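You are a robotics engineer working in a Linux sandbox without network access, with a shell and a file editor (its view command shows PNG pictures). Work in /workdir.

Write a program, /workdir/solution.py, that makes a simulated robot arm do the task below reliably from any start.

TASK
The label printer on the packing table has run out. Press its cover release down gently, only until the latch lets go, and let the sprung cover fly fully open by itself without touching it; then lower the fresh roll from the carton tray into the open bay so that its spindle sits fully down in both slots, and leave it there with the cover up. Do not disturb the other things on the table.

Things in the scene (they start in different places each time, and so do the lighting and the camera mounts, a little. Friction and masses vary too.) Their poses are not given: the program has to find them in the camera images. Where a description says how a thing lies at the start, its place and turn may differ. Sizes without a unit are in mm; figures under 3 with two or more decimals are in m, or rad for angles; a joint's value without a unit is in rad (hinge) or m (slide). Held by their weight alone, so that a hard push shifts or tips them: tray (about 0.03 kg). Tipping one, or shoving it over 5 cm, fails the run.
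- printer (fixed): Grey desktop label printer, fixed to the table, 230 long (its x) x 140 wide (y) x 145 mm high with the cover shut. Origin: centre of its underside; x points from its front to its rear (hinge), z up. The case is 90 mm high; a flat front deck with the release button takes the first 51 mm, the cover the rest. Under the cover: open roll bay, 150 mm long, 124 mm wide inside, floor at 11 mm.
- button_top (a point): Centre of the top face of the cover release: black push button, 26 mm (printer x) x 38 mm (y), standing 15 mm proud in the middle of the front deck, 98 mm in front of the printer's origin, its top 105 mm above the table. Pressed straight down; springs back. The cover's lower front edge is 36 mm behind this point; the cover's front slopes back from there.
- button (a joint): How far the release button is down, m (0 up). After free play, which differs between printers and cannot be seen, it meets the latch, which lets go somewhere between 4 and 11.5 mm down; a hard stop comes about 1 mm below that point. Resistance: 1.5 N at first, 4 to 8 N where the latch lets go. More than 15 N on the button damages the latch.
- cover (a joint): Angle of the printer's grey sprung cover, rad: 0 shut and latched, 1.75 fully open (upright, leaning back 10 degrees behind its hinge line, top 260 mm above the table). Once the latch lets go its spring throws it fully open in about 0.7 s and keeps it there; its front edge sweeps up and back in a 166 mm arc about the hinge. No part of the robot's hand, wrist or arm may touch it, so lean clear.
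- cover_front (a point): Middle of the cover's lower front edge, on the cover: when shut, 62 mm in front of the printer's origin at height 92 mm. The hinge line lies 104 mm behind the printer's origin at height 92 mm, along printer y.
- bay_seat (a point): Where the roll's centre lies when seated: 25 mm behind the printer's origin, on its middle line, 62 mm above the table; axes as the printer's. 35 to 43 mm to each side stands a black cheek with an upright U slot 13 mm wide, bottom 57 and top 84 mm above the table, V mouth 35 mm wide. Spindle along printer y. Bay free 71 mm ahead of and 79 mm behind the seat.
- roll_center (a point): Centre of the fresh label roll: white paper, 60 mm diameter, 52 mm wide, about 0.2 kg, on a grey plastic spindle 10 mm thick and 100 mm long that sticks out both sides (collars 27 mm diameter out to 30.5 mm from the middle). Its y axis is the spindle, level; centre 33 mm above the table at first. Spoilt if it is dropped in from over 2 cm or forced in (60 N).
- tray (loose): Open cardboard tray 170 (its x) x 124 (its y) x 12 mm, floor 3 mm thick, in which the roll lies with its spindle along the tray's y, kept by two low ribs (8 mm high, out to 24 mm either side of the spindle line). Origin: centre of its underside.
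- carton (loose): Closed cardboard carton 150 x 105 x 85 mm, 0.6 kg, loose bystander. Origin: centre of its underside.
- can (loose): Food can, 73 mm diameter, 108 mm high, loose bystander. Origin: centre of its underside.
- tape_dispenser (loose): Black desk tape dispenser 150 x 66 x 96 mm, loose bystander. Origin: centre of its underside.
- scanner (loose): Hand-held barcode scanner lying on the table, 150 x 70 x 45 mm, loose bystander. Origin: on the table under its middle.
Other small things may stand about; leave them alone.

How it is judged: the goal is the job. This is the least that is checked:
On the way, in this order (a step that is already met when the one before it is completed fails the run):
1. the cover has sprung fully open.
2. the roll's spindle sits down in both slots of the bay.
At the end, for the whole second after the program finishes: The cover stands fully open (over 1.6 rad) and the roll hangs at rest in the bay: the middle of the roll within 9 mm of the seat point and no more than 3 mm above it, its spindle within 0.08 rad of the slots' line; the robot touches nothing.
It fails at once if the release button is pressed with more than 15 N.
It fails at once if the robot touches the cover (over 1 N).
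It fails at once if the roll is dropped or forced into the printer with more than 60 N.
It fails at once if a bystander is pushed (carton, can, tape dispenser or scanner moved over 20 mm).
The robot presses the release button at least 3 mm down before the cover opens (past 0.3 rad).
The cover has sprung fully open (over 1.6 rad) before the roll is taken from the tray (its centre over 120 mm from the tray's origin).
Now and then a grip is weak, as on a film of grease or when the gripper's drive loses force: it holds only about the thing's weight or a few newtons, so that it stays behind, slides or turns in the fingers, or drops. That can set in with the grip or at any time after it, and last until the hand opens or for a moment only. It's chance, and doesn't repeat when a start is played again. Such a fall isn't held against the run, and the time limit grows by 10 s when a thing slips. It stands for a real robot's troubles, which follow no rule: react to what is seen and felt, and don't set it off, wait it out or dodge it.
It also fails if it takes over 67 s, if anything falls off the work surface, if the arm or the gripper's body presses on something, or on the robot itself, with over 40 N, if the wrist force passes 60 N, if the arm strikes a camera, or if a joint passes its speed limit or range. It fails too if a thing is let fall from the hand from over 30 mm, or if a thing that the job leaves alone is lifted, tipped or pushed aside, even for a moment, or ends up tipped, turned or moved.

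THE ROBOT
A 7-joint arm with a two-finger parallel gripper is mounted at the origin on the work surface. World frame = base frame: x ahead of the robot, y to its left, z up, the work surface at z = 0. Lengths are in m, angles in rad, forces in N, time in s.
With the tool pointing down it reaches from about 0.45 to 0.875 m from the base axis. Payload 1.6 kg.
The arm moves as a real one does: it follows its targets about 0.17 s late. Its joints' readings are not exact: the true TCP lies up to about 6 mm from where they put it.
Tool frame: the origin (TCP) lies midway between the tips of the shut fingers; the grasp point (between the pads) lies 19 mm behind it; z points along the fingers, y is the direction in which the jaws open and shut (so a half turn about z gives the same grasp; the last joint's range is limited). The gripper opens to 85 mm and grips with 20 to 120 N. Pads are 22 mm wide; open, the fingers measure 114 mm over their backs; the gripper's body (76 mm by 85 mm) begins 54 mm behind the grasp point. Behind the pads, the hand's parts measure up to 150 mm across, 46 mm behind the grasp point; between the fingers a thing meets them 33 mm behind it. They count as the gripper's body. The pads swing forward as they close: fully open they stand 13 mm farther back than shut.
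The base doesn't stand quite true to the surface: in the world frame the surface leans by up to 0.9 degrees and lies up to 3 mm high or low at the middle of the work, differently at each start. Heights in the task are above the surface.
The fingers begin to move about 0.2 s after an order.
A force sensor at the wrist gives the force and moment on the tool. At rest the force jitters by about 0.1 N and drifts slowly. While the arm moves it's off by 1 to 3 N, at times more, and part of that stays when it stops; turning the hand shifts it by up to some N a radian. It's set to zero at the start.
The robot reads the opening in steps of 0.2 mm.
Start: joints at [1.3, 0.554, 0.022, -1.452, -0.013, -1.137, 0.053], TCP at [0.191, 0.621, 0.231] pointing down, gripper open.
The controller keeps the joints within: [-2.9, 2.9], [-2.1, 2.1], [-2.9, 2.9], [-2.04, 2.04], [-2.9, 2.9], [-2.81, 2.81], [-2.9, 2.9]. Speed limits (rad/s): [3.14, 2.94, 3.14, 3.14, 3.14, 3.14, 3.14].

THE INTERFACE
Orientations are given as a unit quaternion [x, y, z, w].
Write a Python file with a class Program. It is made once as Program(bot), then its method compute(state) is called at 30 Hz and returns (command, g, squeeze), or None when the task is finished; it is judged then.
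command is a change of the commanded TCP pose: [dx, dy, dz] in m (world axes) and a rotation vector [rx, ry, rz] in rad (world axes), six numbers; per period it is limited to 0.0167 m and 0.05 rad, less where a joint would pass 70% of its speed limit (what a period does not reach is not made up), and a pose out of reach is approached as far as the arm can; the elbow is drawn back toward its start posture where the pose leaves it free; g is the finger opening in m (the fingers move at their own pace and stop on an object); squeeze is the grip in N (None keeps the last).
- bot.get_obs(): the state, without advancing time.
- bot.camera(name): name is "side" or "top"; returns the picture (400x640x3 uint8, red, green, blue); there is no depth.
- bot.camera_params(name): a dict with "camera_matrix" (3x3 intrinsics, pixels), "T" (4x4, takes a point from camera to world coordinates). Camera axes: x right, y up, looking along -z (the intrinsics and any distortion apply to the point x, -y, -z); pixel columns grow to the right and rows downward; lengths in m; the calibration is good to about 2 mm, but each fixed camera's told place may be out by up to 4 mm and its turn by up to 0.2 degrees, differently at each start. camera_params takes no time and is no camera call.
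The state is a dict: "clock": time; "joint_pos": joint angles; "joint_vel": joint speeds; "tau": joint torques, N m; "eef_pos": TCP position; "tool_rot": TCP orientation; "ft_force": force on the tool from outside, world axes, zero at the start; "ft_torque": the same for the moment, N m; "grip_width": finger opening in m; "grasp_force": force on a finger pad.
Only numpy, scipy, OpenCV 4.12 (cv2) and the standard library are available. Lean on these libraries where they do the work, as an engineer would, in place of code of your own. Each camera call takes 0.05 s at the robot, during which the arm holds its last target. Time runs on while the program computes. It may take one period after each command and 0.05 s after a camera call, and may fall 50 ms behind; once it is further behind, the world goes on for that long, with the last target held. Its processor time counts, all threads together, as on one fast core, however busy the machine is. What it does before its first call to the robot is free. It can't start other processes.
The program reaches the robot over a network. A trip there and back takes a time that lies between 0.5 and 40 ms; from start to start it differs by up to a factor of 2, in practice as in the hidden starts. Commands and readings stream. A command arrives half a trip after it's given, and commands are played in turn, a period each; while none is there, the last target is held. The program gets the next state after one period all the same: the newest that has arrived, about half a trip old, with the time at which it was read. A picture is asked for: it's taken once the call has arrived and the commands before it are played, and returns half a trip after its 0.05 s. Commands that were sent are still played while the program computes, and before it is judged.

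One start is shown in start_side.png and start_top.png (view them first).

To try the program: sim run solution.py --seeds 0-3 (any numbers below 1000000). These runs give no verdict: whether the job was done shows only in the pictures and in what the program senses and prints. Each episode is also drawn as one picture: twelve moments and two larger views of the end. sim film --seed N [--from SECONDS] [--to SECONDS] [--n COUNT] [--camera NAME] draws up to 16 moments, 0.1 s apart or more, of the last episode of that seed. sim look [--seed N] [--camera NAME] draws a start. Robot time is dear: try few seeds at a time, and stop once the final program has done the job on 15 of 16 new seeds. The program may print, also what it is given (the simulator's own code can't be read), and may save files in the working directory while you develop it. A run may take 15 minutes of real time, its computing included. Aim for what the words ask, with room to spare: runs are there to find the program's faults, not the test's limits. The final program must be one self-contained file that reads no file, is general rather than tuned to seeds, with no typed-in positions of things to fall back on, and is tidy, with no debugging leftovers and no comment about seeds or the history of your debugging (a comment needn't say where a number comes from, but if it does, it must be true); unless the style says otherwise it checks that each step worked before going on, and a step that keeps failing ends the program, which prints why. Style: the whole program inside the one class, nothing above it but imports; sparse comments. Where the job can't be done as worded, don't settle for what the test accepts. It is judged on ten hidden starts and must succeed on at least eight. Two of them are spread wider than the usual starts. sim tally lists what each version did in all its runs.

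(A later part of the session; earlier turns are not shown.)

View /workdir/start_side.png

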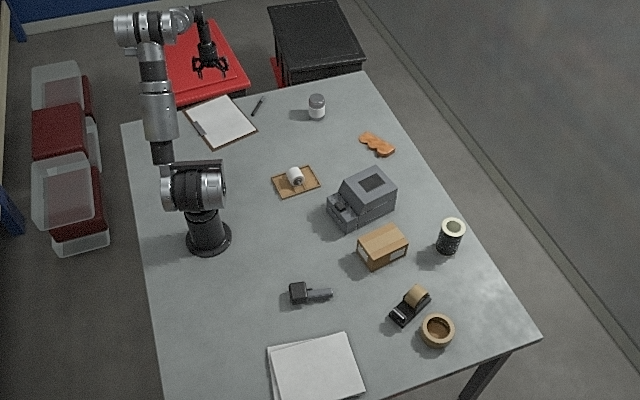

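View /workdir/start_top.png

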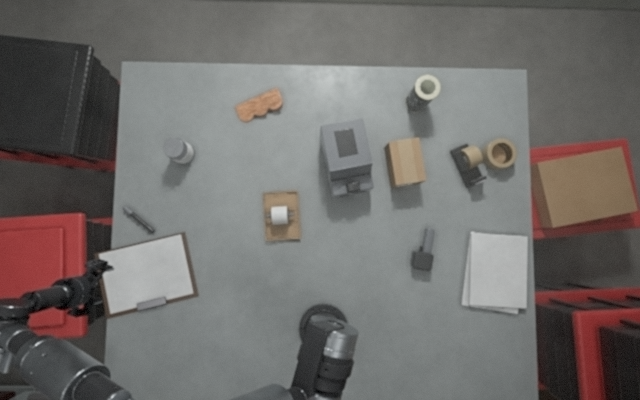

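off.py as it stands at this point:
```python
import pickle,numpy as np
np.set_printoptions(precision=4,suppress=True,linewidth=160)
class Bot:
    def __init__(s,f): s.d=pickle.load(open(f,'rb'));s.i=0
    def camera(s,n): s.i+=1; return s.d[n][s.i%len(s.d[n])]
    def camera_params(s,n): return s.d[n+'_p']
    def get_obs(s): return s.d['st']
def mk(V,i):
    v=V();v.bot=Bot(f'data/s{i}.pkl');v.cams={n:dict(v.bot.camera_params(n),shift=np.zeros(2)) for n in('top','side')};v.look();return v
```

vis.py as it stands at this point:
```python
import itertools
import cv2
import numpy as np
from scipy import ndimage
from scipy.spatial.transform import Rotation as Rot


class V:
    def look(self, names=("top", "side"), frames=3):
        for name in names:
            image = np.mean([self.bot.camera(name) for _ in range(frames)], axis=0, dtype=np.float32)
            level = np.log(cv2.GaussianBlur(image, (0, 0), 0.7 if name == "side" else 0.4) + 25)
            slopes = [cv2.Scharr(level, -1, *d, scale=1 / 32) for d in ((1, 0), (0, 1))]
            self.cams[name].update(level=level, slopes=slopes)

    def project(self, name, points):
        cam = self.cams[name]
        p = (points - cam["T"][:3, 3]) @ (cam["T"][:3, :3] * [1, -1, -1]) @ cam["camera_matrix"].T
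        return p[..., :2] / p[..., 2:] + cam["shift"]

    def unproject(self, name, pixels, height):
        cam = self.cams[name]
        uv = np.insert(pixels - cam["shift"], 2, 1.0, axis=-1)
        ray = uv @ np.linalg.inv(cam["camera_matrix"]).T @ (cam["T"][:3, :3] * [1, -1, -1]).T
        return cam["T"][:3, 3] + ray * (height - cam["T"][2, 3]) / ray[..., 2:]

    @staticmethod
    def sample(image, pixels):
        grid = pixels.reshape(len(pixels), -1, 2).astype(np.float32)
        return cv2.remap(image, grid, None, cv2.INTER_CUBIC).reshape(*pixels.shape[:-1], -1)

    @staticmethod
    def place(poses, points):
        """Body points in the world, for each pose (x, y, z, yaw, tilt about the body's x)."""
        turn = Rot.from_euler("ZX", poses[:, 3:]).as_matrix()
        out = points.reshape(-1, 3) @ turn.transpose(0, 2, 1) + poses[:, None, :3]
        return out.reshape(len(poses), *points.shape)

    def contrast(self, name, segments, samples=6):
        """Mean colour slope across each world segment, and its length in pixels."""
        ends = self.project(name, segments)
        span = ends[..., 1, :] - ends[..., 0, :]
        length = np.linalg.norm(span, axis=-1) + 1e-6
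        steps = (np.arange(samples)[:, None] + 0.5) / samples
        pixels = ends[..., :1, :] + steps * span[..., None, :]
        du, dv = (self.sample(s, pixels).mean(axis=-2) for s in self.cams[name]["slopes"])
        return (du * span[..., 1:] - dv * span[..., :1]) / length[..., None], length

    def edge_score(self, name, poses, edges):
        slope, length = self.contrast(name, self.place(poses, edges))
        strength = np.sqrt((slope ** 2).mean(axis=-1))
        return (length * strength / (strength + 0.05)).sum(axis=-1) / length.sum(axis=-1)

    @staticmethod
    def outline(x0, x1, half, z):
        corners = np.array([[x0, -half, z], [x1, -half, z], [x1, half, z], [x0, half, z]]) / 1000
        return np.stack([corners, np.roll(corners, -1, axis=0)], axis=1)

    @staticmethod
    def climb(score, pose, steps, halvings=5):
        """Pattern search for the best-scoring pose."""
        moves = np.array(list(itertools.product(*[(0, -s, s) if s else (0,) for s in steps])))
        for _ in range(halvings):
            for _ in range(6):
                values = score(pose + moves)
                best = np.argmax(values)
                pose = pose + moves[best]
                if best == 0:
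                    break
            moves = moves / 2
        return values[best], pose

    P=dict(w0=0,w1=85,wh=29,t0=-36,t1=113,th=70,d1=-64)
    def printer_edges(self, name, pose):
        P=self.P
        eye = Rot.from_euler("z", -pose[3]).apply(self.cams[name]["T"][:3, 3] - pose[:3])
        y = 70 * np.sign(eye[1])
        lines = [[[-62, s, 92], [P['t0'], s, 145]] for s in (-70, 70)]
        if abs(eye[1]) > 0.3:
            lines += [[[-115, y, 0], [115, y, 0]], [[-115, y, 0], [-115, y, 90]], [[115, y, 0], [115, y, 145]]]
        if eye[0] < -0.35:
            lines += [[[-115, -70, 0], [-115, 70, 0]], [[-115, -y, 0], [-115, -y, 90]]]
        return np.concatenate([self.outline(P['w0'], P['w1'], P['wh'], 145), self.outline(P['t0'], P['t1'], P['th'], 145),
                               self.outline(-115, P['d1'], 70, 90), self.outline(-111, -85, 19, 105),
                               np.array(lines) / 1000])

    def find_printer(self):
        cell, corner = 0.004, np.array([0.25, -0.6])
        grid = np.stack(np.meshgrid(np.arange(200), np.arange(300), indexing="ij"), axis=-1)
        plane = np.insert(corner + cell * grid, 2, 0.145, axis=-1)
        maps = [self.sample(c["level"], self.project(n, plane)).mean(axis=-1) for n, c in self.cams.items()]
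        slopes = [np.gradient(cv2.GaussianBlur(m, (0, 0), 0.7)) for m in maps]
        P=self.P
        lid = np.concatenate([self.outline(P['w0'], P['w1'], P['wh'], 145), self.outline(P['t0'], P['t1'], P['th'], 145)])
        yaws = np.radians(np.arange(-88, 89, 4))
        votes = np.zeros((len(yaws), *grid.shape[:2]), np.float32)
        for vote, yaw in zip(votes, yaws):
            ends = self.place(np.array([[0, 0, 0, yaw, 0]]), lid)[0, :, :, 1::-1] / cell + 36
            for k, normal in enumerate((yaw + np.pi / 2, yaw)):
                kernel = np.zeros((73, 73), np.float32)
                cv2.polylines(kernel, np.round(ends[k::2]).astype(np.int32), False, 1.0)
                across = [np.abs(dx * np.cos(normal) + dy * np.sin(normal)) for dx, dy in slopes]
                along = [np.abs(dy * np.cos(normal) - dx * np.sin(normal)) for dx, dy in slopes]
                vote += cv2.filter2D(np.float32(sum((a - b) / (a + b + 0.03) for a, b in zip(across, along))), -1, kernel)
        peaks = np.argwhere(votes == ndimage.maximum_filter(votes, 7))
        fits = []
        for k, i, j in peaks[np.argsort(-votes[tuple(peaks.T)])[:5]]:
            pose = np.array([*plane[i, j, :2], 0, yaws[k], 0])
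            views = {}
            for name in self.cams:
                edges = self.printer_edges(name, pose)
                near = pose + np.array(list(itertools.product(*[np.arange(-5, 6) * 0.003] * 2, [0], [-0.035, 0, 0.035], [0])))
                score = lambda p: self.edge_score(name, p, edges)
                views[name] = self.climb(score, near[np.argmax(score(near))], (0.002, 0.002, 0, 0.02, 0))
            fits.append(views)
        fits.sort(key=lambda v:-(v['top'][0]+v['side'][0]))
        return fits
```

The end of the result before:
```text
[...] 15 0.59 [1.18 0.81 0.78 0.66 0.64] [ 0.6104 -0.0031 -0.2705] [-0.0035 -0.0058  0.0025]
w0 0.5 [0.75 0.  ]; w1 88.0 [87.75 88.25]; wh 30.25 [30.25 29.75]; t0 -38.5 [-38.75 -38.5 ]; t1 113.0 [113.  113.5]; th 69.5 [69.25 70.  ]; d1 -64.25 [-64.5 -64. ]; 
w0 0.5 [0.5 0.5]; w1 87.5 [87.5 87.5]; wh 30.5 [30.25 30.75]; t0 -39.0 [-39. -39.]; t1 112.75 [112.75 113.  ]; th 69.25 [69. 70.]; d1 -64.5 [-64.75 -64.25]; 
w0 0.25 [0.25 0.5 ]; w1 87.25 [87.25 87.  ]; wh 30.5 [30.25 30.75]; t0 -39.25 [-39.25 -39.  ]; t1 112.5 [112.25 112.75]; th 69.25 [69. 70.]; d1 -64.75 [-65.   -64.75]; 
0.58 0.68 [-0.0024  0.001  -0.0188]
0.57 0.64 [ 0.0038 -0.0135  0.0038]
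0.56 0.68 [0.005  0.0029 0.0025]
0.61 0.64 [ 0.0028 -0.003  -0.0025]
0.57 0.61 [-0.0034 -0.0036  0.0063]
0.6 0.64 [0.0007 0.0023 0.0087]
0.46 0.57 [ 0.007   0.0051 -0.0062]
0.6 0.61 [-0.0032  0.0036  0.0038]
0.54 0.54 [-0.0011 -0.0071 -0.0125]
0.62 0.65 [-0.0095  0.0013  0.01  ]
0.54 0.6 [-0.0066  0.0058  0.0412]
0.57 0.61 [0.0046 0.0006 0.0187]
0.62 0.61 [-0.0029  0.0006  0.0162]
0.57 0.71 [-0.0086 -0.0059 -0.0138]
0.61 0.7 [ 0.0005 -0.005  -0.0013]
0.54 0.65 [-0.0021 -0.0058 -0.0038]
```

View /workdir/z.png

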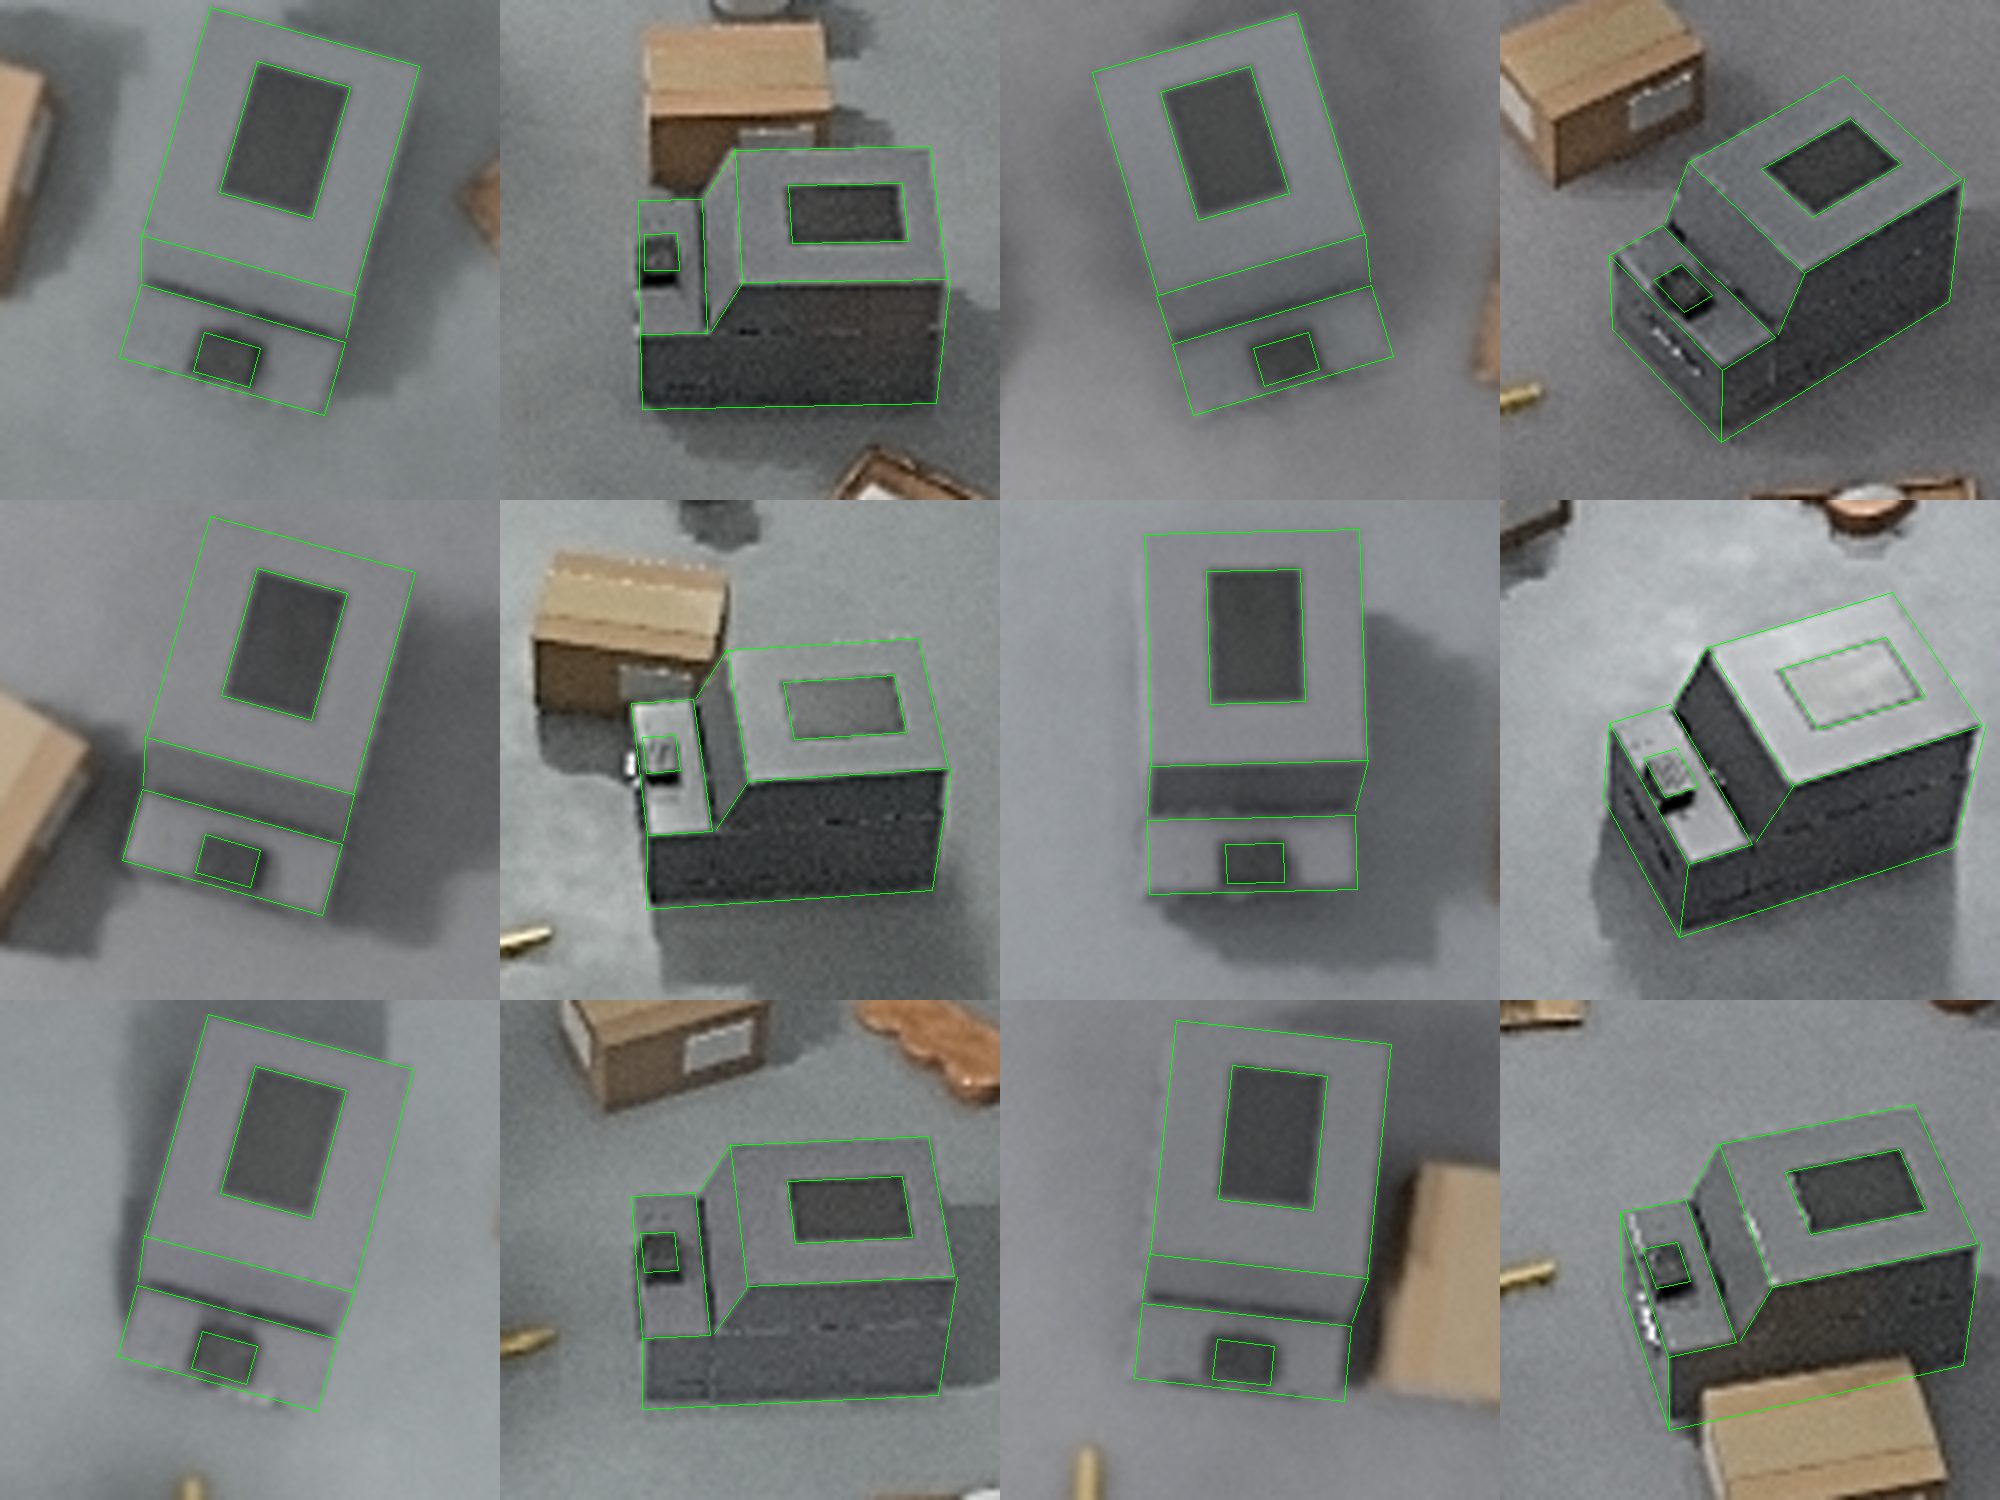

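```bash
cd /workdir; sed -i "s/P=dict(w0=0,w1=85,wh=29,t0=-36,t1=113,th=70,d1=-64)/P=dict(w0=1,w1=88,wh=30.5,t0=-38.5,t1=113.5,th=70,d1=-64)/" vis.py
cp vis.py e1.py; cat >> e1.py <<'E'
import pickle
class Program(V):
    def __init__(s,bot):
        s.bot=bot;s.cams={n:dict(bot.camera_params(n),shift=np.zeros(2)) for n in('top','side')}
        st=bot.get_obs();s.p=st['eef_pos'].copy();s.R=Rot.from_quat(st['tool_rot']);s.g=0;s.gen=s.run();s.log=[];s.tag='';s.pics={}
    def compute(s,st):
        s.st=st;s.log.append(dict(st,p=s.p.copy(),R=s.R.as_quat(),tag=s.tag))
        r=next(s.gen,None)
        if r is None: pickle.dump((s.log,s.pics),open('data/e1.pkl','wb'))
        return r
    def step(s,p,R):
        c=np.r_[p-s.p,(R*s.R.inv()).as_rotvec()];s.p=p;s.R=R;return c,s.g,40
    def move(s,p,R,T,w=15):
        p0,R0=s.p,s.R;rv=(R*R0.inv()).as_rotvec()
        for u in np.linspace(0,1,int(T*30)+1)[1:]:
            u=u*u*(3-2*u);yield s.step(p0+u*(p-p0),Rot.from_rotvec(u*rv)*R0)
        for _ in range(w): yield s.step(s.p,s.R)
    def run(s):
        s.look();f=s.find_printer()[0];P=(.7*f['top'][1]+.3*f['side'][1])[None]
        at=lambda *x:s.place(P,np.array(x)/1000)[0]
        ori=lambda t:Rot.from_euler('ZYX',[P[0,3],-t,np.pi])
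        s.tag='go';yield from s.move(np.array([.5,.3,.25]),Rot.from_euler('ZYX',[.5,0,np.pi-.2]),2)
        yield from s.move(at(-96,0,200),ori(.1),2)
        yield from s.move(at(-96,0,120),ori(.1),1,30)
        f0=s.st['ft_force'];s.tag='press'
        while s.st['ft_force'][2]-f0[2]<9.5 and s.p[2]>.08: yield s.step(s.p-[0,0,.0001],s.R)
        s.tag='up';yield from s.move(s.p+[0,0,.02],s.R,.7,30)
        s.tag='out';yield from s.move(at(-110,0,300),ori(0),1.5)
        yield from s.move(np.array([.42,.42,.3]),Rot.from_euler('ZYX',[.78+1.5,0,np.pi]),3)
        s.pics={n:[s.bot.camera(n) for _ in range(3)] for n in s.cams}
        s.tag='reach';yield from s.move(np.array([.4,.4,.2]),Rot.from_euler('ZYX',[.78,0,np.pi]),2)
        yield from s.move(np.array([.27,.27,.2]),s.R,3)
        print(s.st,s.p)
E
sim run e1.py --seeds 15; cat > a1.py <<'E'
from off import *
from scipy.spatial.transform import Rotation as Rot
from scipy.optimize import least_squares
L,pics=pickle.load(open('data/e1.pkl','rb'))
for i,l in enumerate(L):
    if (l['tag']=='press' and (i%4==0 or L[i+40]['tag']!='press')) or (l['tag']=='up' and i%2==0) or i%15==0: print(l['tag'],round(l['clock'],2),l['p'],((l['eef_pos']-l['p'])*1e3).round(2),l['ft_force'].round(2),l['ft_torque'].round(3),round(l['joint_pos'][3],2),round(l['grip_width'],4),round(l['grasp_force'],1))
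Q=np.array([l['joint_pos'] for l in L[::5]]);X=np.array([l['eef_pos'] for l in L[::5]]);RR=Rot.from_quat([l['tool_rot'] for l in L[::5]])
import itertools
for sg in itertools.product((1,-1),repeat=3):
    ax=np.array([[0,0,1],[0,1,0],[0,0,sg[0]],[0,-1,0],[0,0,sg[1]],[0,-1,0],[0,0,sg[2]]]);R=Rot.identity(len(Q));A=[]
    for k in range(7):
        R=R*Rot.from_rotvec(Q[:,k:k+1]*ax[k]);A.append(R.as_matrix())
    A=np.stack([A[k][:,:,2] for k in(0,1,3,5)],-1).reshape(-1,4);x=np.linalg.lstsq(A,X.ravel())[0]
    print(sg,x,np.abs(A@x-X.ravel()).max(),(R.inv()*RR).as_matrix().std(0).max(),(R.inv()*RR).mean().as_rotvec())
E
python3 a1.py; ls pics
```

```text
seed 15: ran (31.89 s, 0.31 s of it while the program computed)
  peaks (forces smoothed over 0.04 s; joint_speed as a share of its limit): {'wrist_N': 13.85, 'joint_speed': 0.31}
  printed:
    {'clock': 30.5583, 'joint_pos': array([ 1.46422637,  0.33444712, -0.71564092, -2.03602167,  0.28627814,
           -0.86847558, -0.19056914]), 'joint_vel': array([-0.0007282 ,  0.00351181, -0.00365327,  0.0005624 ,  0.00061843,
           -0.00287979,  0.00046023]), 'tau': array([  4.13606899, -18.58034375,  -5.61412777,   5.57372661,
             0.34813479,  -0.45864588,  -0.11855984]), 'eef_pos': array([0.27045478, 0.27023169, 0.20033395]), 'tool_rot': array([ 9.24952751e-01,  3.80081663e-01,  4.93861219e-04, -3.07962910e-04]), 'ft_force': array([ 0.3549677 , -0.21471048,  0.27002139]), 'ft_torque': array([0.0082259 , 0.00640583, 0.00469634]), 'grasp_force': 0.0, 'grip_width': 0.0} [0.27 0.27 0.2 ]
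seed 15 drawn, picture: /workdir/pics/film_17_15.png
1 run
 0.0 [0.1913 0.6212 0.2312] [0. 0. 0.] [0. 0. 0.] [-0.007 -0.007 -0.001] -1.45 0.0853 0.0
go 1.29 [0.2395 0.571  0.2342] [-27.57  28.8   -1.53] [-0.6   0.83 -0.22] [0.023 0.018 0.02 ] -1.48 0.0491 0.0
go 1.79 [0.3456 0.4606 0.2406] [-42.74  45.27  -2.33] [2.21 0.36 0.28] [ 0.04   0.053 -0.019] -1.58 0.0 0.0
go 2.29 [0.4518 0.3502 0.2471] [-36.83  38.26  -1.4 ] [-0.88 -1.22 -0.09] [ 0.057  0.054 -0.012] -1.62 0.0 0.0
go 2.79 [0.5  0.3  0.25] [-8.85  9.01 -0.63] [ 0.28  0.13 -0.62] [ 0.108  0.045 -0.013] -1.58 0.0 0.0
go 3.29 [0.5  0.3  0.25] [0.4  0.8  0.18] [ 0.52 -0.44 -0.14] [ 0.126  0.082 -0.011] -1.58 0.0 0.0
go 3.79 [0.5026 0.2563 0.2422] [-1.77 25.58  4.21] [ 0.03 -0.13 -0.39] [ 0.143  0.067 -0.009] -1.61 0.0 0.0
go 4.29 [0.5084 0.1603 0.225 ] [-2.03 38.96  7.17] [-0.18 -0.11  1.  ] [ 0.115  0.06  -0.035] -1.73 0.0 0.0
go 4.79 [0.5141 0.0642 0.2078] [-1.85 33.2   6.25] [ 1.64 -0.59 -0.24] [ 0.054  0.067 -0.027] -1.82 0.0 0.0
go 5.29 [0.5167 0.0205 0.2   ] [-0.35  7.75  2.19] [ 0.35 -1.78  0.34] [ 0.027  0.059 -0.027] -1.85 0.0 0.0
go 5.79 [0.5167 0.0205 0.2   ] [-0.12  0.55 -0.67] [ 0.4  -1.03  0.22] [ 0.057  0.062 -0.029] -1.85 0.0 0.0
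go 6.29 [0.5167 0.0205 0.16  ] [ 0.29 -0.12 21.75] [ 0.34 -1.52  1.31] [ 0.058  0.062 -0.036] -1.88 0.0 0.0
go 6.79 [0.5167 0.0205 0.12  ] [-0.16 -0.09  8.02] [-0.06 -1.08 -0.29] [ 0.041  0.073 -0.039] -1.92 0.0 0.0
go 7.29 [0.5167 0.0205 0.12  ] [0.19 0.06 0.35] [ 0.56 -1.46  0.52] [ 0.057  0.061 -0.045] -1.93 0.0 0.0
go 7.79 [0.5167 0.0205 0.12  ] [0.06 0.07 0.04] [ 0.47 -1.35  0.44] [ 0.054  0.074 -0.046] -1.93 0.0 0.0
press 7.86 [0.5167 0.0205 0.1198] [0.06 0.06 0.24] [ 0.55 -1.34  0.48] [ 0.056  0.051 -0.054] -1.93 0.0 0.0
press 7.99 [0.5167 0.0205 0.1194] [ 0.08 -0.1   0.58] [ 0.46 -1.28  0.46] [ 0.057  0.049 -0.037] -1.93 0.0 0.0
press 8.12 [0.5167 0.0205 0.119 ] [ 0.02 -0.14  0.59] [ 0.24 -1.09  0.39] [ 0.049  0.067 -0.04 ] -1.93 0.0 0.0
press 8.26 [0.5167 0.0205 0.1186] [ 0.03 -0.01  0.56] [ 0.5  -1.22  0.57] [ 0.05   0.056 -0.039] -1.93 0.0 0.0
press 8.29 [0.5167 0.0205 0.1185] [ 0.03 -0.02  0.57] [ 0.38 -1.28  0.57] [ 0.051  0.069 -0.033] -1.93 0.0 0.0
press 8.39 [0.5167 0.0205 0.1182] [ 0.04 -0.04  0.58] [ 0.4  -1.38  0.49] [ 0.053  0.066 -0.029] -1.93 0.0 0.0
press 8.53 [0.5167 0.0205 0.1178] [ 0.05 -0.    0.6 ] [ 0.38 -1.45  0.46] [ 0.055  0.061 -0.039] -1.93 0.0 0.0
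press 8.66 [0.5167 0.0205 0.1174] [ 0.04 -0.01  0.61] [ 0.46 -1.24  0.38] [ 0.044  0.057 -0.032] -1.93 0.0 0.0
press 8.79 [0.5167 0.0205 0.117 ] [ 0.05 -0.01  0.6 ] [ 0.46 -1.28  0.41] [ 0.049  0.066 -0.035] -1.93 0.0 0.0
press 8.93 [0.5167 0.0205 0.1166] [0.04 0.   0.6 ] [ 0.37 -1.27  0.49] [ 0.052  0.065 -0.031] -1.93 0.0 0.0
press 9.06 [0.5167 0.0205 0.1162] [ 0.04 -0.01  0.6 ] [ 0.52 -1.34  0.48] [ 0.054  0.055 -0.029] -1.93 0.0 0.0
press 9.19 [0.5167 0.0205 0.1158] [ 0.04 -0.01  0.6 ] [ 0.41 -1.21  0.64] [ 0.062  0.061 -0.044] -1.93 0.0 0.0
press 9.29 [0.5167 0.0205 0.1155] [ 0.04 -0.01  0.6 ] [ 0.45 -1.29  0.65] [ 0.049  0.053 -0.046] -1.93 0.0 0.0
press 9.32 [0.5167 0.0205 0.1154] [ 0.04 -0.01  0.6 ] [ 0.53 -1.34  0.37] [ 0.048  0.065 -0.035] -1.93 0.0 0.0
press 9.46 [0.5167 0.0205 0.115 ] [0.06 0.   0.6 ] [ 0.3  -1.21  0.38] [ 0.052  0.078 -0.034] -1.93 0.0 0.0
press 9.59 [0.5167 0.0205 0.1146] [ 0.05 -0.    0.61] [ 0.39 -1.25  0.29] [ 0.046  0.067 -0.03 ] -1.93 0.0 0.0
press 9.72 [0.5167 0.0205 0.1142] [ 0.05 -0.01  0.6 ] [ 0.29 -1.25  0.42] [ 0.038  0.061 -0.044] -1.93 0.0 0.0
press 9.79 [0.5167 0.0205 0.114 ] [ 0.04 -0.01  0.61] [ 0.44 -1.35  0.49] [ 0.042  0.064 -0.031] -1.93 0.0 0.0
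press 9.86 [0.5167 0.0205 0.1138] [ 0.06 -0.    0.61] [ 0.35 -1.07  0.47] [ 0.041  0.069 -0.053] -1.93 0.0 0.0
press 9.99 [0.5167 0.0205 0.1134] [ 0.04 -0.01  0.6 ] [ 0.49 -1.11  0.57] [ 0.052  0.058 -0.049] -1.93 0.0 0.0
press 10.12 [0.5167 0.0205 0.113 ] [ 0.05 -0.01  0.6 ] [ 0.18 -1.21  0.45] [ 0.042  0.072 -0.031] -1.93 0.0 0.0
press 10.26 [0.5167 0.0205 0.1126] [ 0.05 -0.02  0.6 ] [ 0.43 -1.12  0.64] [ 0.057  0.044 -0.027] -1.93 0.0 0.0
press 10.29 [0.5167 0.0205 0.1125] [ 0.04 -0.    0.6 ] [ 0.36 -1.04  0.58] [ 0.048  0.065 -0.034] -1.94 0.0 0.0
press 10.39 [0.5167 0.0205 0.1122] [ 0.04 -0.02  0.6 ] [ 0.23 -1.01  0.51] [ 0.043  0.062 -0.027] -1.94 0.0 0.0
press 10.53 [0.5167 0.0205 0.1118] [ 0.05 -0.    0.61] [ 0.33 -1.11  0.53] [ 0.043  0.073 -0.028] -1.94 0.0 0.0
press 10.66 [0.5167 0.0205 0.1114] [ 0.05 -0.01  0.6 ] [ 0.35 -0.99  0.39] [ 0.065  0.067 -0.051] -1.94 0.0 0.0
press 10.79 [0.5167 0.0205 0.111 ] [ 0.04 -0.02  0.6 ] [ 0.46 -1.18  0.33] [ 0.037  0.067 -0.03 ] -1.94 0.0 0.0
press 10.93 [0.5167 0.0205 0.1106] [ 0.05 -0.01  0.61] [ 0.49 -1.19  0.38] [ 0.058  0.06  -0.03 ] -1.94 0.0 0.0
press 11.06 [0.5167 0.0205 0.1102] [ 0.05 -0.01  0.61] [ 0.2  -1.09  0.26] [ 0.043  0.055 -0.038] -1.94 0.0 0.0
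press 11.19 [0.5167 0.0205 0.1098] [ 0.04 -0.01  0.6 ] [ 0.33 -1.14  0.55] [ 0.05   0.062 -0.043] -1.94 0.0 0.0
press 11.29 [0.5167 0.0205 0.1095] [ 0.04 -0.01  0.61] [ 0.33 -1.3   0.5 ] [ 0.058  0.052 -0.04 ] -1.94 0.0 0.0
press 11.32 [0.5167 0.0205 0.1094] [ 0.04 -0.02  0.61] [ 0.31 -1.34  0.47] [ 0.047  0.062 -0.036] -1.94 0.0 0.0
press 11.46 [0.5167 0.0205 0.109 ] [ 0.04 -0.01  0.6 ] [ 0.42 -1.51  0.46] [ 0.054  0.066 -0.035] -1.94 0.0 0.0
press 11.59 [0.5167 0.0205 0.1086] [ 0.05 -0.01  0.61] [ 0.43 -1.31  0.54] [ 0.055  0.061 -0.04 ] -1.94 0.0 0.0
press 11.72 [0.5167 0.0205 0.1082] [ 0.04 -0.    0.6 ] [ 0.41 -1.44  0.47] [ 0.047  0.064 -0.05 ] -1.94 0.0 0.0
press 11.79 [0.5167 0.0205 0.108 ] [ 0.05 -0.01  0.6 ] [ 0.65 -1.48  0.4 ] [ 0.051  0.071 -0.034] -1.94 0.0 0.0
press 11.86 [0.5167 0.0205 0.1078] [ 0.05 -0.01  0.61] [ 0.46 -1.33  0.4 ] [ 0.047  0.074 -0.041] -1.94 0.0 0.0
press 11.99 [0.5167 0.0205 0.1074] [ 0.04 -0.01  0.6 ] [ 0.24 -1.5   0.53] [ 0.048  0.063 -0.041] -1.94 0.0 0.0
press 12.12 [0.5167 0.0205 0.107 ] [ 0.06 -0.01  0.61] [ 0.36 -1.48  0.42] [ 0.063  0.064 -0.041] -1.94 0.0 0.0
press 12.26 [0.5167 0.0205 0.1066] [0.06 0.   0.61] [ 0.44 -1.35  0.52] [ 0.062  0.049 -0.034] -1.94 0.0 0.0
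press 12.29 [0.5167 0.0205 0.1065] [ 0.05 -0.    0.6 ] [ 0.28 -1.42  0.43] [ 0.059  0.072 -0.049] -1.94 0.0 0.0
press 12.39 [0.5167 0.0205 0.1062] [ 0.05 -0.01  0.61] [ 0.47 -1.24  0.78] [ 0.046  0.062 -0.041] -1.94 0.0 0.0
press 12.53 [0.5167 0.0205 0.1058] [ 0.05 -0.    0.6 ] [ 0.45 -1.44  0.53] [ 0.052  0.054 -0.035] -1.94 0.0 0.0
press 12.66 [0.5167 0.0205 0.1054] [ 0.03 -0.02  0.6 ] [ 0.54 -1.27  0.53] [ 0.059  0.062 -0.037] -1.94 0.0 0.0
press 12.79 [0.5167 0.0205 0.105 ] [ 0.04 -0.02  0.6 ] [ 0.56 -1.21  0.39] [ 0.06   0.065 -0.043] -1.94 0.0 0.0
press 12.93 [0.5167 0.0205 0.1046] [ 0.05 -0.02  0.61] [ 0.61 -1.49  0.28] [ 0.049  0.072 -0.043] -1.94 0.0 0.0
press 13.06 [0.5167 0.0205 0.1042] [ 0.07 -0.01  0.65] [ 0.21 -1.23  1.76] [ 0.07   0.099 -0.044] -1.94 0.0 0.6
press 13.19 [0.5167 0.0205 0.1038] [ 0.07 -0.01  0.69] [ 0.11 -1.34  1.91] [ 0.074  0.121 -0.042] -1.94 0.0 0.6
press 13.29 [0.5167 0.0205 0.1035] [ 0.07 -0.02  0.66] [ 0.24 -1.28  1.67] [ 0.072  0.11  -0.041] -1.94 0.0 0.6
press 13.32 [0.5167 0.0205 0.1034] [ 0.05 -0.02  0.64] [ 0.22 -1.37  1.74] [ 0.078  0.106 -0.05 ] -1.94 0.0 0.7
press 13.46 [0.5167 0.0205 0.103 ] [ 0.08 -0.    0.64] [ 0.15 -1.22  1.85] [ 0.084  0.095 -0.049] -1.94 0.0 0.7
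press 13.59 [0.5167 0.0205 0.1026] [0.07 0.   0.63] [ 0.16 -1.12  1.72] [ 0.087  0.097 -0.04 ] -1.94 0.0 0.7
press 13.72 [0.5167 0.0205 0.1022] [ 0.07 -0.    0.62] [ 0.21 -1.08  1.82] [ 0.094  0.097 -0.028] -1.94 0.0 0.8
press 13.79 [0.5167 0.0205 0.102 ] [0.08 0.01 0.62] [ 0.07 -1.09  1.86] [ 0.081  0.101 -0.028] -1.94 0.0 0.8
press 13.86 [0.5167 0.0205 0.1018] [0.07 0.   0.62] [ 0.18 -1.08  1.95] [ 0.091  0.096 -0.024] -1.94 0.0 0.8
press 13.99 [0.5167 0.0205 0.1014] [0.08 0.01 0.62] [ 0.1  -0.98  1.82] [ 0.102  0.097 -0.031] -1.94 0.0 0.8
press 14.12 [0.5167 0.0205 0.101 ] [0.08 0.01 0.62] [ 0.13 -0.92  1.94] [ 0.127  0.091 -0.035] -1.94 0.0 0.9
press 14.26 [0.5167 0.0205 0.1006] [ 0.09 -0.    0.63] [ 0.15 -0.97  2.09] [ 0.119  0.109 -0.044] -1.94 0.0 0.9
press 14.29 [0.5167 0.0205 0.1005] [0.09 0.   0.63] [ 0.19 -0.91  2.11] [ 0.131  0.099 -0.037] -1.94 0.0 0.9
press 14.39 [0.5167 0.0205 0.1002] [0.07 0.   0.62] [ 0.33 -0.76  2.1 ] [ 0.126  0.094 -0.024] -1.94 0.0 0.9
press 14.53 [0.5167 0.0205 0.0998] [0.07 0.02 0.62] [ 0.15 -0.77  2.39] [ 0.126  0.087 -0.031] -1.94 0.0 1.0
press 14.66 [0.5167 0.0205 0.0994] [0.09 0.03 0.63] [ 0.29 -0.8   2.26] [ 0.142  0.088 -0.036] -1.94 0.0 1.0
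press 14.79 [0.5167 0.0205 0.099 ] [0.08 0.02 0.63] [ 0.3  -0.8   2.34] [ 0.155  0.09  -0.035] -1.94 0.0 1.0
press 14.93 [0.5167 0.0205 0.0986] [0.09 0.03 0.62] [ 0.37 -0.73  2.49] [ 0.19   0.071 -0.033] -1.94 0.0 1.1
press 15.06 [0.5167 0.0205 0.0982] [0.09 0.03 0.62] [ 0.47 -0.63  2.69] [ 0.186  0.072 -0.029] -1.94 0.0 1.1
press 15.19 [0.5167 0.0205 0.0978] [0.08 0.01 0.62] [ 0.42 -0.43  2.54] [ 0.198  0.069 -0.037] -1.95 0.0 1.2
press 15.29 [0.5167 0.0205 0.0975] [0.09 0.03 0.67] [-0.07 -0.4   4.06] [ 0.216  0.121 -0.037] -1.95 -0.0 1.9
press 15.32 [0.5167 0.0205 0.0974] [0.09 0.03 0.7 ] [-0.06 -0.42  4.29] [ 0.226  0.132 -0.028] -1.95 -0.0 1.9
press 15.46 [0.5167 0.0205 0.097 ] [0.09 0.03 0.72] [-0.03 -0.2   4.81] [ 0.239  0.139 -0.022] -1.95 -0.0 2.1
press 15.56 [0.5167 0.0205 0.0967] [0.11 0.03 0.71] [-0.25 -0.2   5.  ] [ 0.256  0.149 -0.018] -1.95 -0.0 2.3
press 15.59 [0.5167 0.0205 0.0966] [0.1  0.03 0.69] [-0.24 -0.14  5.16] [ 0.266  0.138 -0.017] -1.95 -0.0 2.3
press 15.62 [0.5167 0.0205 0.0965] [0.1  0.03 0.69] [-0.17 -0.08  5.04] [ 0.26   0.124 -0.025] -1.95 -0.0 2.3
press 15.66 [0.5167 0.0205 0.0964] [0.09 0.03 0.68] [-0.32 -0.07  5.  ] [ 0.276  0.15  -0.026] -1.95 -0.0 2.4
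press 15.69 [0.5167 0.0205 0.0963] [0.11 0.04 0.68] [-0.18 -0.08  5.06] [ 0.27   0.147 -0.012] -1.95 -0.0 2.4
press 15.72 [0.5167 0.0205 0.0962] [0.1  0.03 0.68] [-0.04 -0.11  5.1 ] [ 0.268  0.142 -0.018] -1.95 -0.0 2.4
press 15.76 [0.5167 0.0205 0.0961] [0.11 0.03 0.67] [-0.17 -0.01  5.03] [ 0.293  0.148 -0.024] -1.95 -0.0 2.5
press 15.79 [0.5167 0.0205 0.096 ] [0.1  0.04 0.66] [-0.16  0.04  5.3 ] [ 0.291  0.134 -0.03 ] -1.95 -0.0 2.5
press 15.82 [0.5167 0.0205 0.0959] [0.1  0.03 0.67] [-0.11  0.12  5.36] [ 0.283  0.151 -0.025] -1.95 -0.0 2.5
press 15.86 [0.5167 0.0205 0.0958] [0.11 0.03 0.67] [-0.21  0.19  5.4 ] [ 0.304  0.114 -0.032] -1.95 -0.0 2.6
press 15.89 [0.5167 0.0205 0.0957] [0.12 0.04 0.67] [-0.2   0.2   5.56] [ 0.29   0.153 -0.032] -1.95 -0.0 2.6
press 15.93 [0.5167 0.0205 0.0956] [0.1  0.02 0.67] [-0.11 -0.05  5.54] [ 0.294  0.14  -0.028] -1.95 -0.0 2.6
press 15.96 [0.5167 0.0205 0.0955] [0.1  0.03 0.66] [-0.26 -0.28  5.64] [ 0.295  0.142 -0.032] -1.95 -0.0 2.6
press 15.99 [0.5167 0.0205 0.0954] [0.1  0.04 0.67] [-0.31 -0.17  5.87] [ 0.309  0.135 -0.012] -1.95 -0.0 2.7
press 16.02 [0.5167 0.0205 0.0953] [0.11 0.06 0.67] [-0.46 -0.15  5.94] [ 0.33   0.162 -0.027] -1.95 -0.0 2.7
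press 16.06 [0.5167 0.0205 0.0952] [0.12 0.03 0.68] [-0.5  0.   5.8] [ 0.311  0.143 -0.03 ] -1.95 -0.0 2.7
press 16.09 [0.5167 0.0205 0.0951] [0.11 0.05 0.68] [-0.23  0.16  5.91] [ 0.301  0.168 -0.032] -1.95 -0.0 2.7
press 16.12 [0.5167 0.0205 0.095 ] [0.11 0.04 0.68] [-0.22  0.15  5.77] [ 0.302  0.151 -0.026] -1.95 -0.0 2.7
press 16.16 [0.5167 0.0205 0.0949] [0.11 0.04 0.68] [-0.3   0.11  5.92] [ 0.308  0.148 -0.03 ] -1.95 -0.0 2.7
press 16.19 [0.5167 0.0205 0.0948] [0.1  0.04 0.68] [-0.18  0.19  5.8 ] [ 0.302  0.147 -0.03 ] -1.95 -0.0 2.8
press 16.23 [0.5167 0.0205 0.0947] [0.11 0.05 0.69] [-0.17  0.15  5.83] [ 0.312  0.157 -0.021] -1.95 -0.0 2.8
press 16.26 [0.5167 0.0205 0.0946] [0.11 0.05 0.69] [-0.11  0.21  5.86] [ 0.323  0.163 -0.031] -1.95 -0.0 2.8
press 16.29 [0.5167 0.0205 0.0945] [0.12 0.05 0.69] [-0.15  0.27  5.62] [ 0.301  0.164 -0.028] -1.95 -0.0 2.7
press 16.32 [0.5167 0.0205 0.0944] [0.11 0.05 0.68] [-0.01  0.26  5.6 ] [ 0.31   0.122 -0.027] -1.95 -0.0 2.7
press 16.36 [0.5167 0.0205 0.0943] [0.12 0.04 0.68] [-0.06  0.27  5.42] [ 0.305  0.153 -0.023] -1.95 -0.0 2.6
press 16.39 [0.5167 0.0205 0.0942] [0.12 0.05 0.68] [-0.19  0.19  4.95] [ 0.299  0.117 -0.035] -1.95 -0.0 2.3
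press 16.43 [0.5167 0.0205 0.0941] [0.12 0.04 0.66] [-0.26  0.21  5.98] [ 0.313  0.144 -0.02 ] -1.95 -0.0 2.9
press 16.46 [0.5167 0.0205 0.094 ] [0.12 0.07 0.69] [-0.41  0.31  7.67] [ 0.35   0.158 -0.021] -1.95 -0.0 3.7
press 16.49 [0.5167 0.0205 0.0939] [0.13 0.05 0.74] [-0.83  0.42  7.81] [ 0.365  0.205 -0.014] -1.95 -0.0 3.7
press 16.52 [0.5167 0.0205 0.0938] [0.13 0.06 0.78] [-1.08  0.43  7.82] [ 0.349  0.24  -0.028] -1.95 -0.0 3.7
press 16.56 [0.5167 0.0205 0.0937] [0.14 0.05 0.82] [-1.18  0.43  7.86] [ 0.354  0.282 -0.035] -1.95 -0.0 3.8
press 16.59 [0.5167 0.0205 0.0936] [0.13 0.06 0.86] [-1.01  0.26  7.95] [ 0.352  0.251 -0.028] -1.95 -0.0 3.8
press 16.62 [0.5167 0.0205 0.0935] [0.13 0.06 0.86] [-1.01  0.35  8.11] [ 0.352  0.248 -0.013] -1.95 -0.0 3.9
press 16.66 [0.5167 0.0205 0.0934] [0.13 0.06 0.86] [-1.02  0.26  8.35] [ 0.355  0.253 -0.025] -1.95 -0.0 3.9
press 16.69 [0.5167 0.0205 0.0933] [0.13 0.06 0.87] [-1.05  0.38  8.47] [ 0.359  0.261 -0.021] -1.95 -0.0 4.0
press 16.73 [0.5167 0.0205 0.0932] [0.13 0.06 0.87] [-0.97  0.4   8.48] [ 0.365  0.258 -0.026] -1.95 -0.0 4.0
press 16.76 [0.5167 0.0205 0.0931] [0.13 0.07 0.87] [-1.2   0.28  8.55] [ 0.363  0.27  -0.013] -1.95 -0.0 4.1
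press 16.79 [0.5167 0.0205 0.093 ] [0.13 0.06 0.88] [-1.02  0.4   8.62] [ 0.362  0.272 -0.024] -1.95 -0.0 4.1
press 16.82 [0.5167 0.0205 0.0929] [0.13 0.06 0.9 ] [-1.33  0.43  9.77] [ 0.372  0.302 -0.014] -1.95 -0.0 4.7
press 16.86 [0.5167 0.0205 0.0928] [0.14 0.06 0.94] [-1.55  0.53 11.09] [ 0.399  0.356 -0.029] -1.95 -0.0 5.4
up 16.93 [0.5167 0.0205 0.0933] [0.14 0.06 0.36] [-2.15  0.7  12.83] [ 0.433  0.428 -0.028] -1.95 -0.0 6.2
up 16.99 [0.5167 0.0205 0.0947] [ 0.16  0.07 -1.06] [-2.37  0.73 13.96] [ 0.445  0.468 -0.026] -1.95 -0.0 6.7
up 17.06 [0.5167 0.0205 0.0968] [ 0.16  0.05 -3.13] [-2.4   0.82 13.84] [ 0.435  0.475 -0.025] -1.95 -0.0 6.7
up 17.12 [0.5167 0.0205 0.0993] [ 0.13  0.07 -5.61] [-1.4   0.47 12.43] [ 0.375  0.308 -0.028] -1.95 -0.0 6.0
up 17.19 [0.5167 0.0205 0.1021] [ 0.06  0.12 -7.87] [ 1.14 -1.38  7.69] [ 0.024 -0.185 -0.045] -1.95 -0.0 3.8
up 17.26 [0.5167 0.0205 0.1049] [ 0.03  0.03 -9.17] [1.28 0.16 5.97] [ 0.308 -0.245 -0.015] -1.95 -0.0 2.9
up 17.29 [0.5167 0.0205 0.1063] [ 0.03  0.   -9.47] [ 1.37 -0.12  4.64] [ 0.271 -0.246 -0.026] -1.95 -0.0 2.3
up 17.32 [0.5167 0.0205 0.1076] [ 0.   -0.01 -9.6 ] [ 1.63 -0.42  3.71] [ 0.271 -0.287 -0.022] -1.95 -0.0 1.7
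up 17.39 [0.5167 0.0205 0.1099] [-0.38 -0.2  -9.31] [ 1.22 -0.9   1.92] [ 0.2   -0.211 -0.044] -1.94 0.0 0.8
up 17.46 [0.5167 0.0205 0.1117] [-0.69 -0.41 -8.09] [ 0.84 -1.01  1.34] [ 0.172 -0.113 -0.029] -1.94 0.0 0.6
up 17.52 [0.5167 0.0205 0.1127] [-0.95 -0.49 -6.19] [ 0.45 -1.53 -0.23] [ 0.053  0.053 -0.041] -1.94 0.0 0.0
up 17.59 [0.5167 0.0205 0.1128] [-0.95 -0.46 -3.87] [ 0.54 -1.62  0.31] [ 0.041  0.068 -0.034] -1.94 0.0 0.0
up 17.66 [0.5167 0.0205 0.1128] [-0.58 -0.28 -1.96] [ 0.17 -1.04  0.35] [ 0.048  0.068 -0.028] -1.94 0.0 0.0
up 17.73 [0.5167 0.0205 0.1128] [-0.31 -0.11 -0.86] [ 0.32 -1.23  0.3 ] [ 0.042  0.054 -0.039] -1.94 0.0 0.0
up 17.79 [0.5167 0.0205 0.1128] [-0.24 -0.01 -0.47] [ 0.52 -1.17  0.21] [ 0.044  0.075 -0.049] -1.94 0.0 0.0
up 17.86 [0.5167 0.0205 0.1128] [-0.25  0.01 -0.38] [ 0.37 -1.22  0.02] [ 0.051  0.078 -0.034] -1.94 0.0 0.0
up 17.93 [0.5167 0.0205 0.1128] [-0.22  0.01 -0.33] [ 0.43 -1.25  0.13] [ 0.047  0.082 -0.034] -1.94 0.0 0.0
up 17.99 [0.5167 0.0205 0.1128] [-0.18  0.02 -0.29] [ 0.39 -1.12  0.3 ] [ 0.041  0.065 -0.04 ] -1.94 0.0 0.0
up 18.06 [0.5167 0.0205 0.1128] [-0.13 -0.   -0.25] [ 0.45 -1.22  0.23] [ 0.04   0.066 -0.035] -1.94 0.0 0.0
up 18.12 [0.5167 0.0205 0.1128] [-0.1  -0.01 -0.23] [ 0.52 -1.27  0.19] [ 0.053  0.058 -0.028] -1.94 0.0 0.0
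up 18.19 [0.5167 0.0205 0.1128] [-0.07 -0.01 -0.17] [ 0.41 -1.25  0.11] [ 0.047  0.066 -0.041] -1.94 0.0 0.0
up 18.26 [0.5167 0.0205 0.1128] [-0.03 -0.01 -0.08] [ 0.45 -1.35  0.08] [ 0.051  0.075 -0.036] -1.94 0.0 0.0
up 18.29 [0.5167 0.0205 0.1128] [-0.   -0.   -0.03] [ 0.46 -1.14  0.24] [ 0.048  0.085 -0.035] -1.93 0.0 0.0
up 18.32 [0.5167 0.0205 0.1128] [ 0.02 -0.02 -0.01] [ 0.51 -1.3   0.35] [ 0.05   0.072 -0.034] -1.93 0.0 0.0
up 18.39 [0.5167 0.0205 0.1128] [ 0.03 -0.01  0.03] [ 0.55 -1.28  0.27] [ 0.049  0.082 -0.038] -1.93 0.0 0.0
up 18.46 [0.5167 0.0205 0.1128] [ 0.03 -0.01  0.03] [ 0.47 -1.28  0.29] [ 0.052  0.073 -0.045] -1.93 0.0 0.0
up 18.52 [0.5167 0.0205 0.1128] [0.04 0.01 0.03] [ 0.64 -1.25  0.2 ] [ 0.042  0.071 -0.032] -1.93 0.0 0.0
out 18.79 [0.5158 0.0207 0.125 ] [  0.52  -0.27 -11.09] [ 0.35 -1.14 -0.  ] [ 0.045  0.069 -0.036] -1.93 0.0 0.0
out 19.29 [0.5102 0.0223 0.2033] [  2.7   -0.57 -34.07] [-0.12 -1.2  -0.01] [ 0.037  0.054 -0.034] -1.87 0.0 0.0
out 19.79 [0.5043 0.0239 0.2844] [  2.13  -0.25 -25.68] [-0.42 -1.32  0.53] [ 0.028  0.021 -0.037] -1.76 0.0 0.0
out 20.29 [0.5032 0.0242 0.3   ] [-0.01  0.14 -0.53] [ 0.46 -1.02  0.01] [ 0.013  0.019 -0.039] -1.7 0.0 0.0
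out 20.79 [0.5018 0.031  0.3   ] [ 1.29 -6.26  0.09] [ 0.61 -1.54  0.33] [ 0.015  0.003 -0.033] -1.7 0.0 0.0
out 21.29 [0.4907 0.0836 0.3   ] [  5.29 -25.91   0.1 ] [ 0.06 -1.74  0.27] [ 0.035 -0.004 -0.038] -1.73 0.0 0.0
out 21.79 [0.4726 0.1699 0.3   ] [  7.82 -36.55   0.28] [ 0.32 -0.47 -0.73] [ 0.011  0.018 -0.037] -1.75 0.0 0.0
out 22.29 [0.452  0.2679 0.3   ] [  8.05 -38.95   0.7 ] [1.01 0.89 1.9 ] [0.007 0.012 0.002] -1.74 0.0 0.0
out 22.79 [0.4335 0.3557 0.3   ] [  6.83 -32.62   0.64] [-0.88  1.56  0.68] [ 0.001 -0.001  0.011] -1.68 0.0 0.0
out 23.29 [0.4219 0.4112 0.3   ] [  3.65 -17.71   0.49] [-0.75 -0.12 -1.04] [0.021 0.002 0.02 ] -1.61 0.0 0.0
out 23.79 [0.42 0.42 0.3 ] [ 0.35 -0.72  0.23] [-0.98 -0.04  0.15] [-0.002 -0.012  0.011] -1.57 0.0 0.0
reach 24.79 [0.4192 0.4192 0.2962] [0.55 0.43 3.5 ] [-0.7   0.05 -0.06] [ 0.015 -0.012  0.009] -1.56 0.0 0.0
reach 25.29 [0.4139 0.4139 0.2695] [ 2.96  2.9  13.03] [-1.4   1.26  0.55] [-0.015  0.003  0.007] -1.58 0.0 0.0
reach 25.79 [0.4066 0.4066 0.2328] [ 3.29  3.34 14.83] [-0.34  0.28  0.8 ] [ 0.008 -0.008  0.015] -1.63 0.0 0.0
reach 26.29 [0.401  0.401  0.2049] [2.19 2.29 9.35] [ 0.35 -0.12  0.38] [ 0.006  0.001 -0.004] -1.67 0.0 0.0
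reach 26.79 [0.4 0.4 0.2] [0.1  0.25 0.33] [ 0.68 -0.27  0.57] [ 0.025  0.012 -0.016] -1.69 0.0 0.0
reach 27.29 [0.3978 0.3978 0.2   ] [ 2.01  2.05 -0.08] [ 0.34 -0.31  0.49] [ 0.028  0.001 -0.005] -1.7 0.0 0.0
reach 27.79 [0.3805 0.3805 0.2   ] [8.7  7.46 0.05] [ 0.45 -0.09  0.56] [ 0.014  0.004 -0.011] -1.74 0.0 0.0
reach 28.29 [0.3522 0.3522 0.2   ] [11.54 11.66  0.08] [ 0.09 -0.2  -0.06] [0.004 0.008 0.001] -1.83 0.0 0.0
reach 28.79 [0.32 0.32 0.2 ] [12.32 12.29  0.12] [-0.48 -0.54  0.48] [ 0.009  0.006 -0.009] -1.93 0.0 0.0
reach 29.29 [0.2911 0.2911 0.2   ] [10.48 10.17  0.31] [-0.01  0.    0.07] [ 0.015  0.018 -0.012] -2.02 0.0 0.0
reach 29.79 [0.2729 0.2729 0.2   ] [5.82 5.51 0.68] [ 0.32 -0.35 -0.  ] [-0.003  0.027 -0.024] -2.04 0.0 0.0
reach 30.29 [0.27 0.27 0.2 ] [0.48 0.68 0.43] [ 0.48 -0.04  0.28] [ 0.011  0.02  -0.006] -2.04 0.0 0.0
(1, 1, 1) [0.5002 0.3886 0.4541 0.3877] 0.05141288142655909 2.43870286592438e-15 [-0.      0.      3.1414]
(1, 1, -1) [0.5002 0.3886 0.4541 0.3877] 0.05141288142655909 0.46830040240372905 [ 0.     -0.     -2.9324]
(1, -1, 1) [0.1496 0.4677 0.4262 0.1267] 0.06904137610360694 0.1597881432800944 [-0.0488 -0.2003 -2.9609]
(1, -1, -1) [0.1496 0.4677 0.4262 0.1267] 0.06904137610360694 0.458937887130992 [ 0.     -0.2171 -2.6962]
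(-1, 1, 1) [-1.1797  0.7531  0.2403 -0.8574] 0.30413391909865284 0.2938337245513172 [ 0.1635  0.2889 -2.7381]
(-1, 1, -1) [-1.1797  0.7531  0.2403 -0.8574] 0.30413391909865284 0.47198729228747893 [ 0.0965  0.3197 -2.345 ]
(-1, -1, 1) [-2.5695  1.2577  0.0153 -1.6427] 0.23379368822637445 0.37406568223359554 [ 0.0249  0.1253 -2.5724]
(-1, -1, -1) [-2.5695  1.2577  0.0153 -1.6427] 0.23379368822637445 0.5087513824714301 [-0.      0.1279 -2.1199]
film_17_15.png
look_1.png
look_2.png
look_3.png
look_4.png
look_5.png
look_6.png
look_7.png
```

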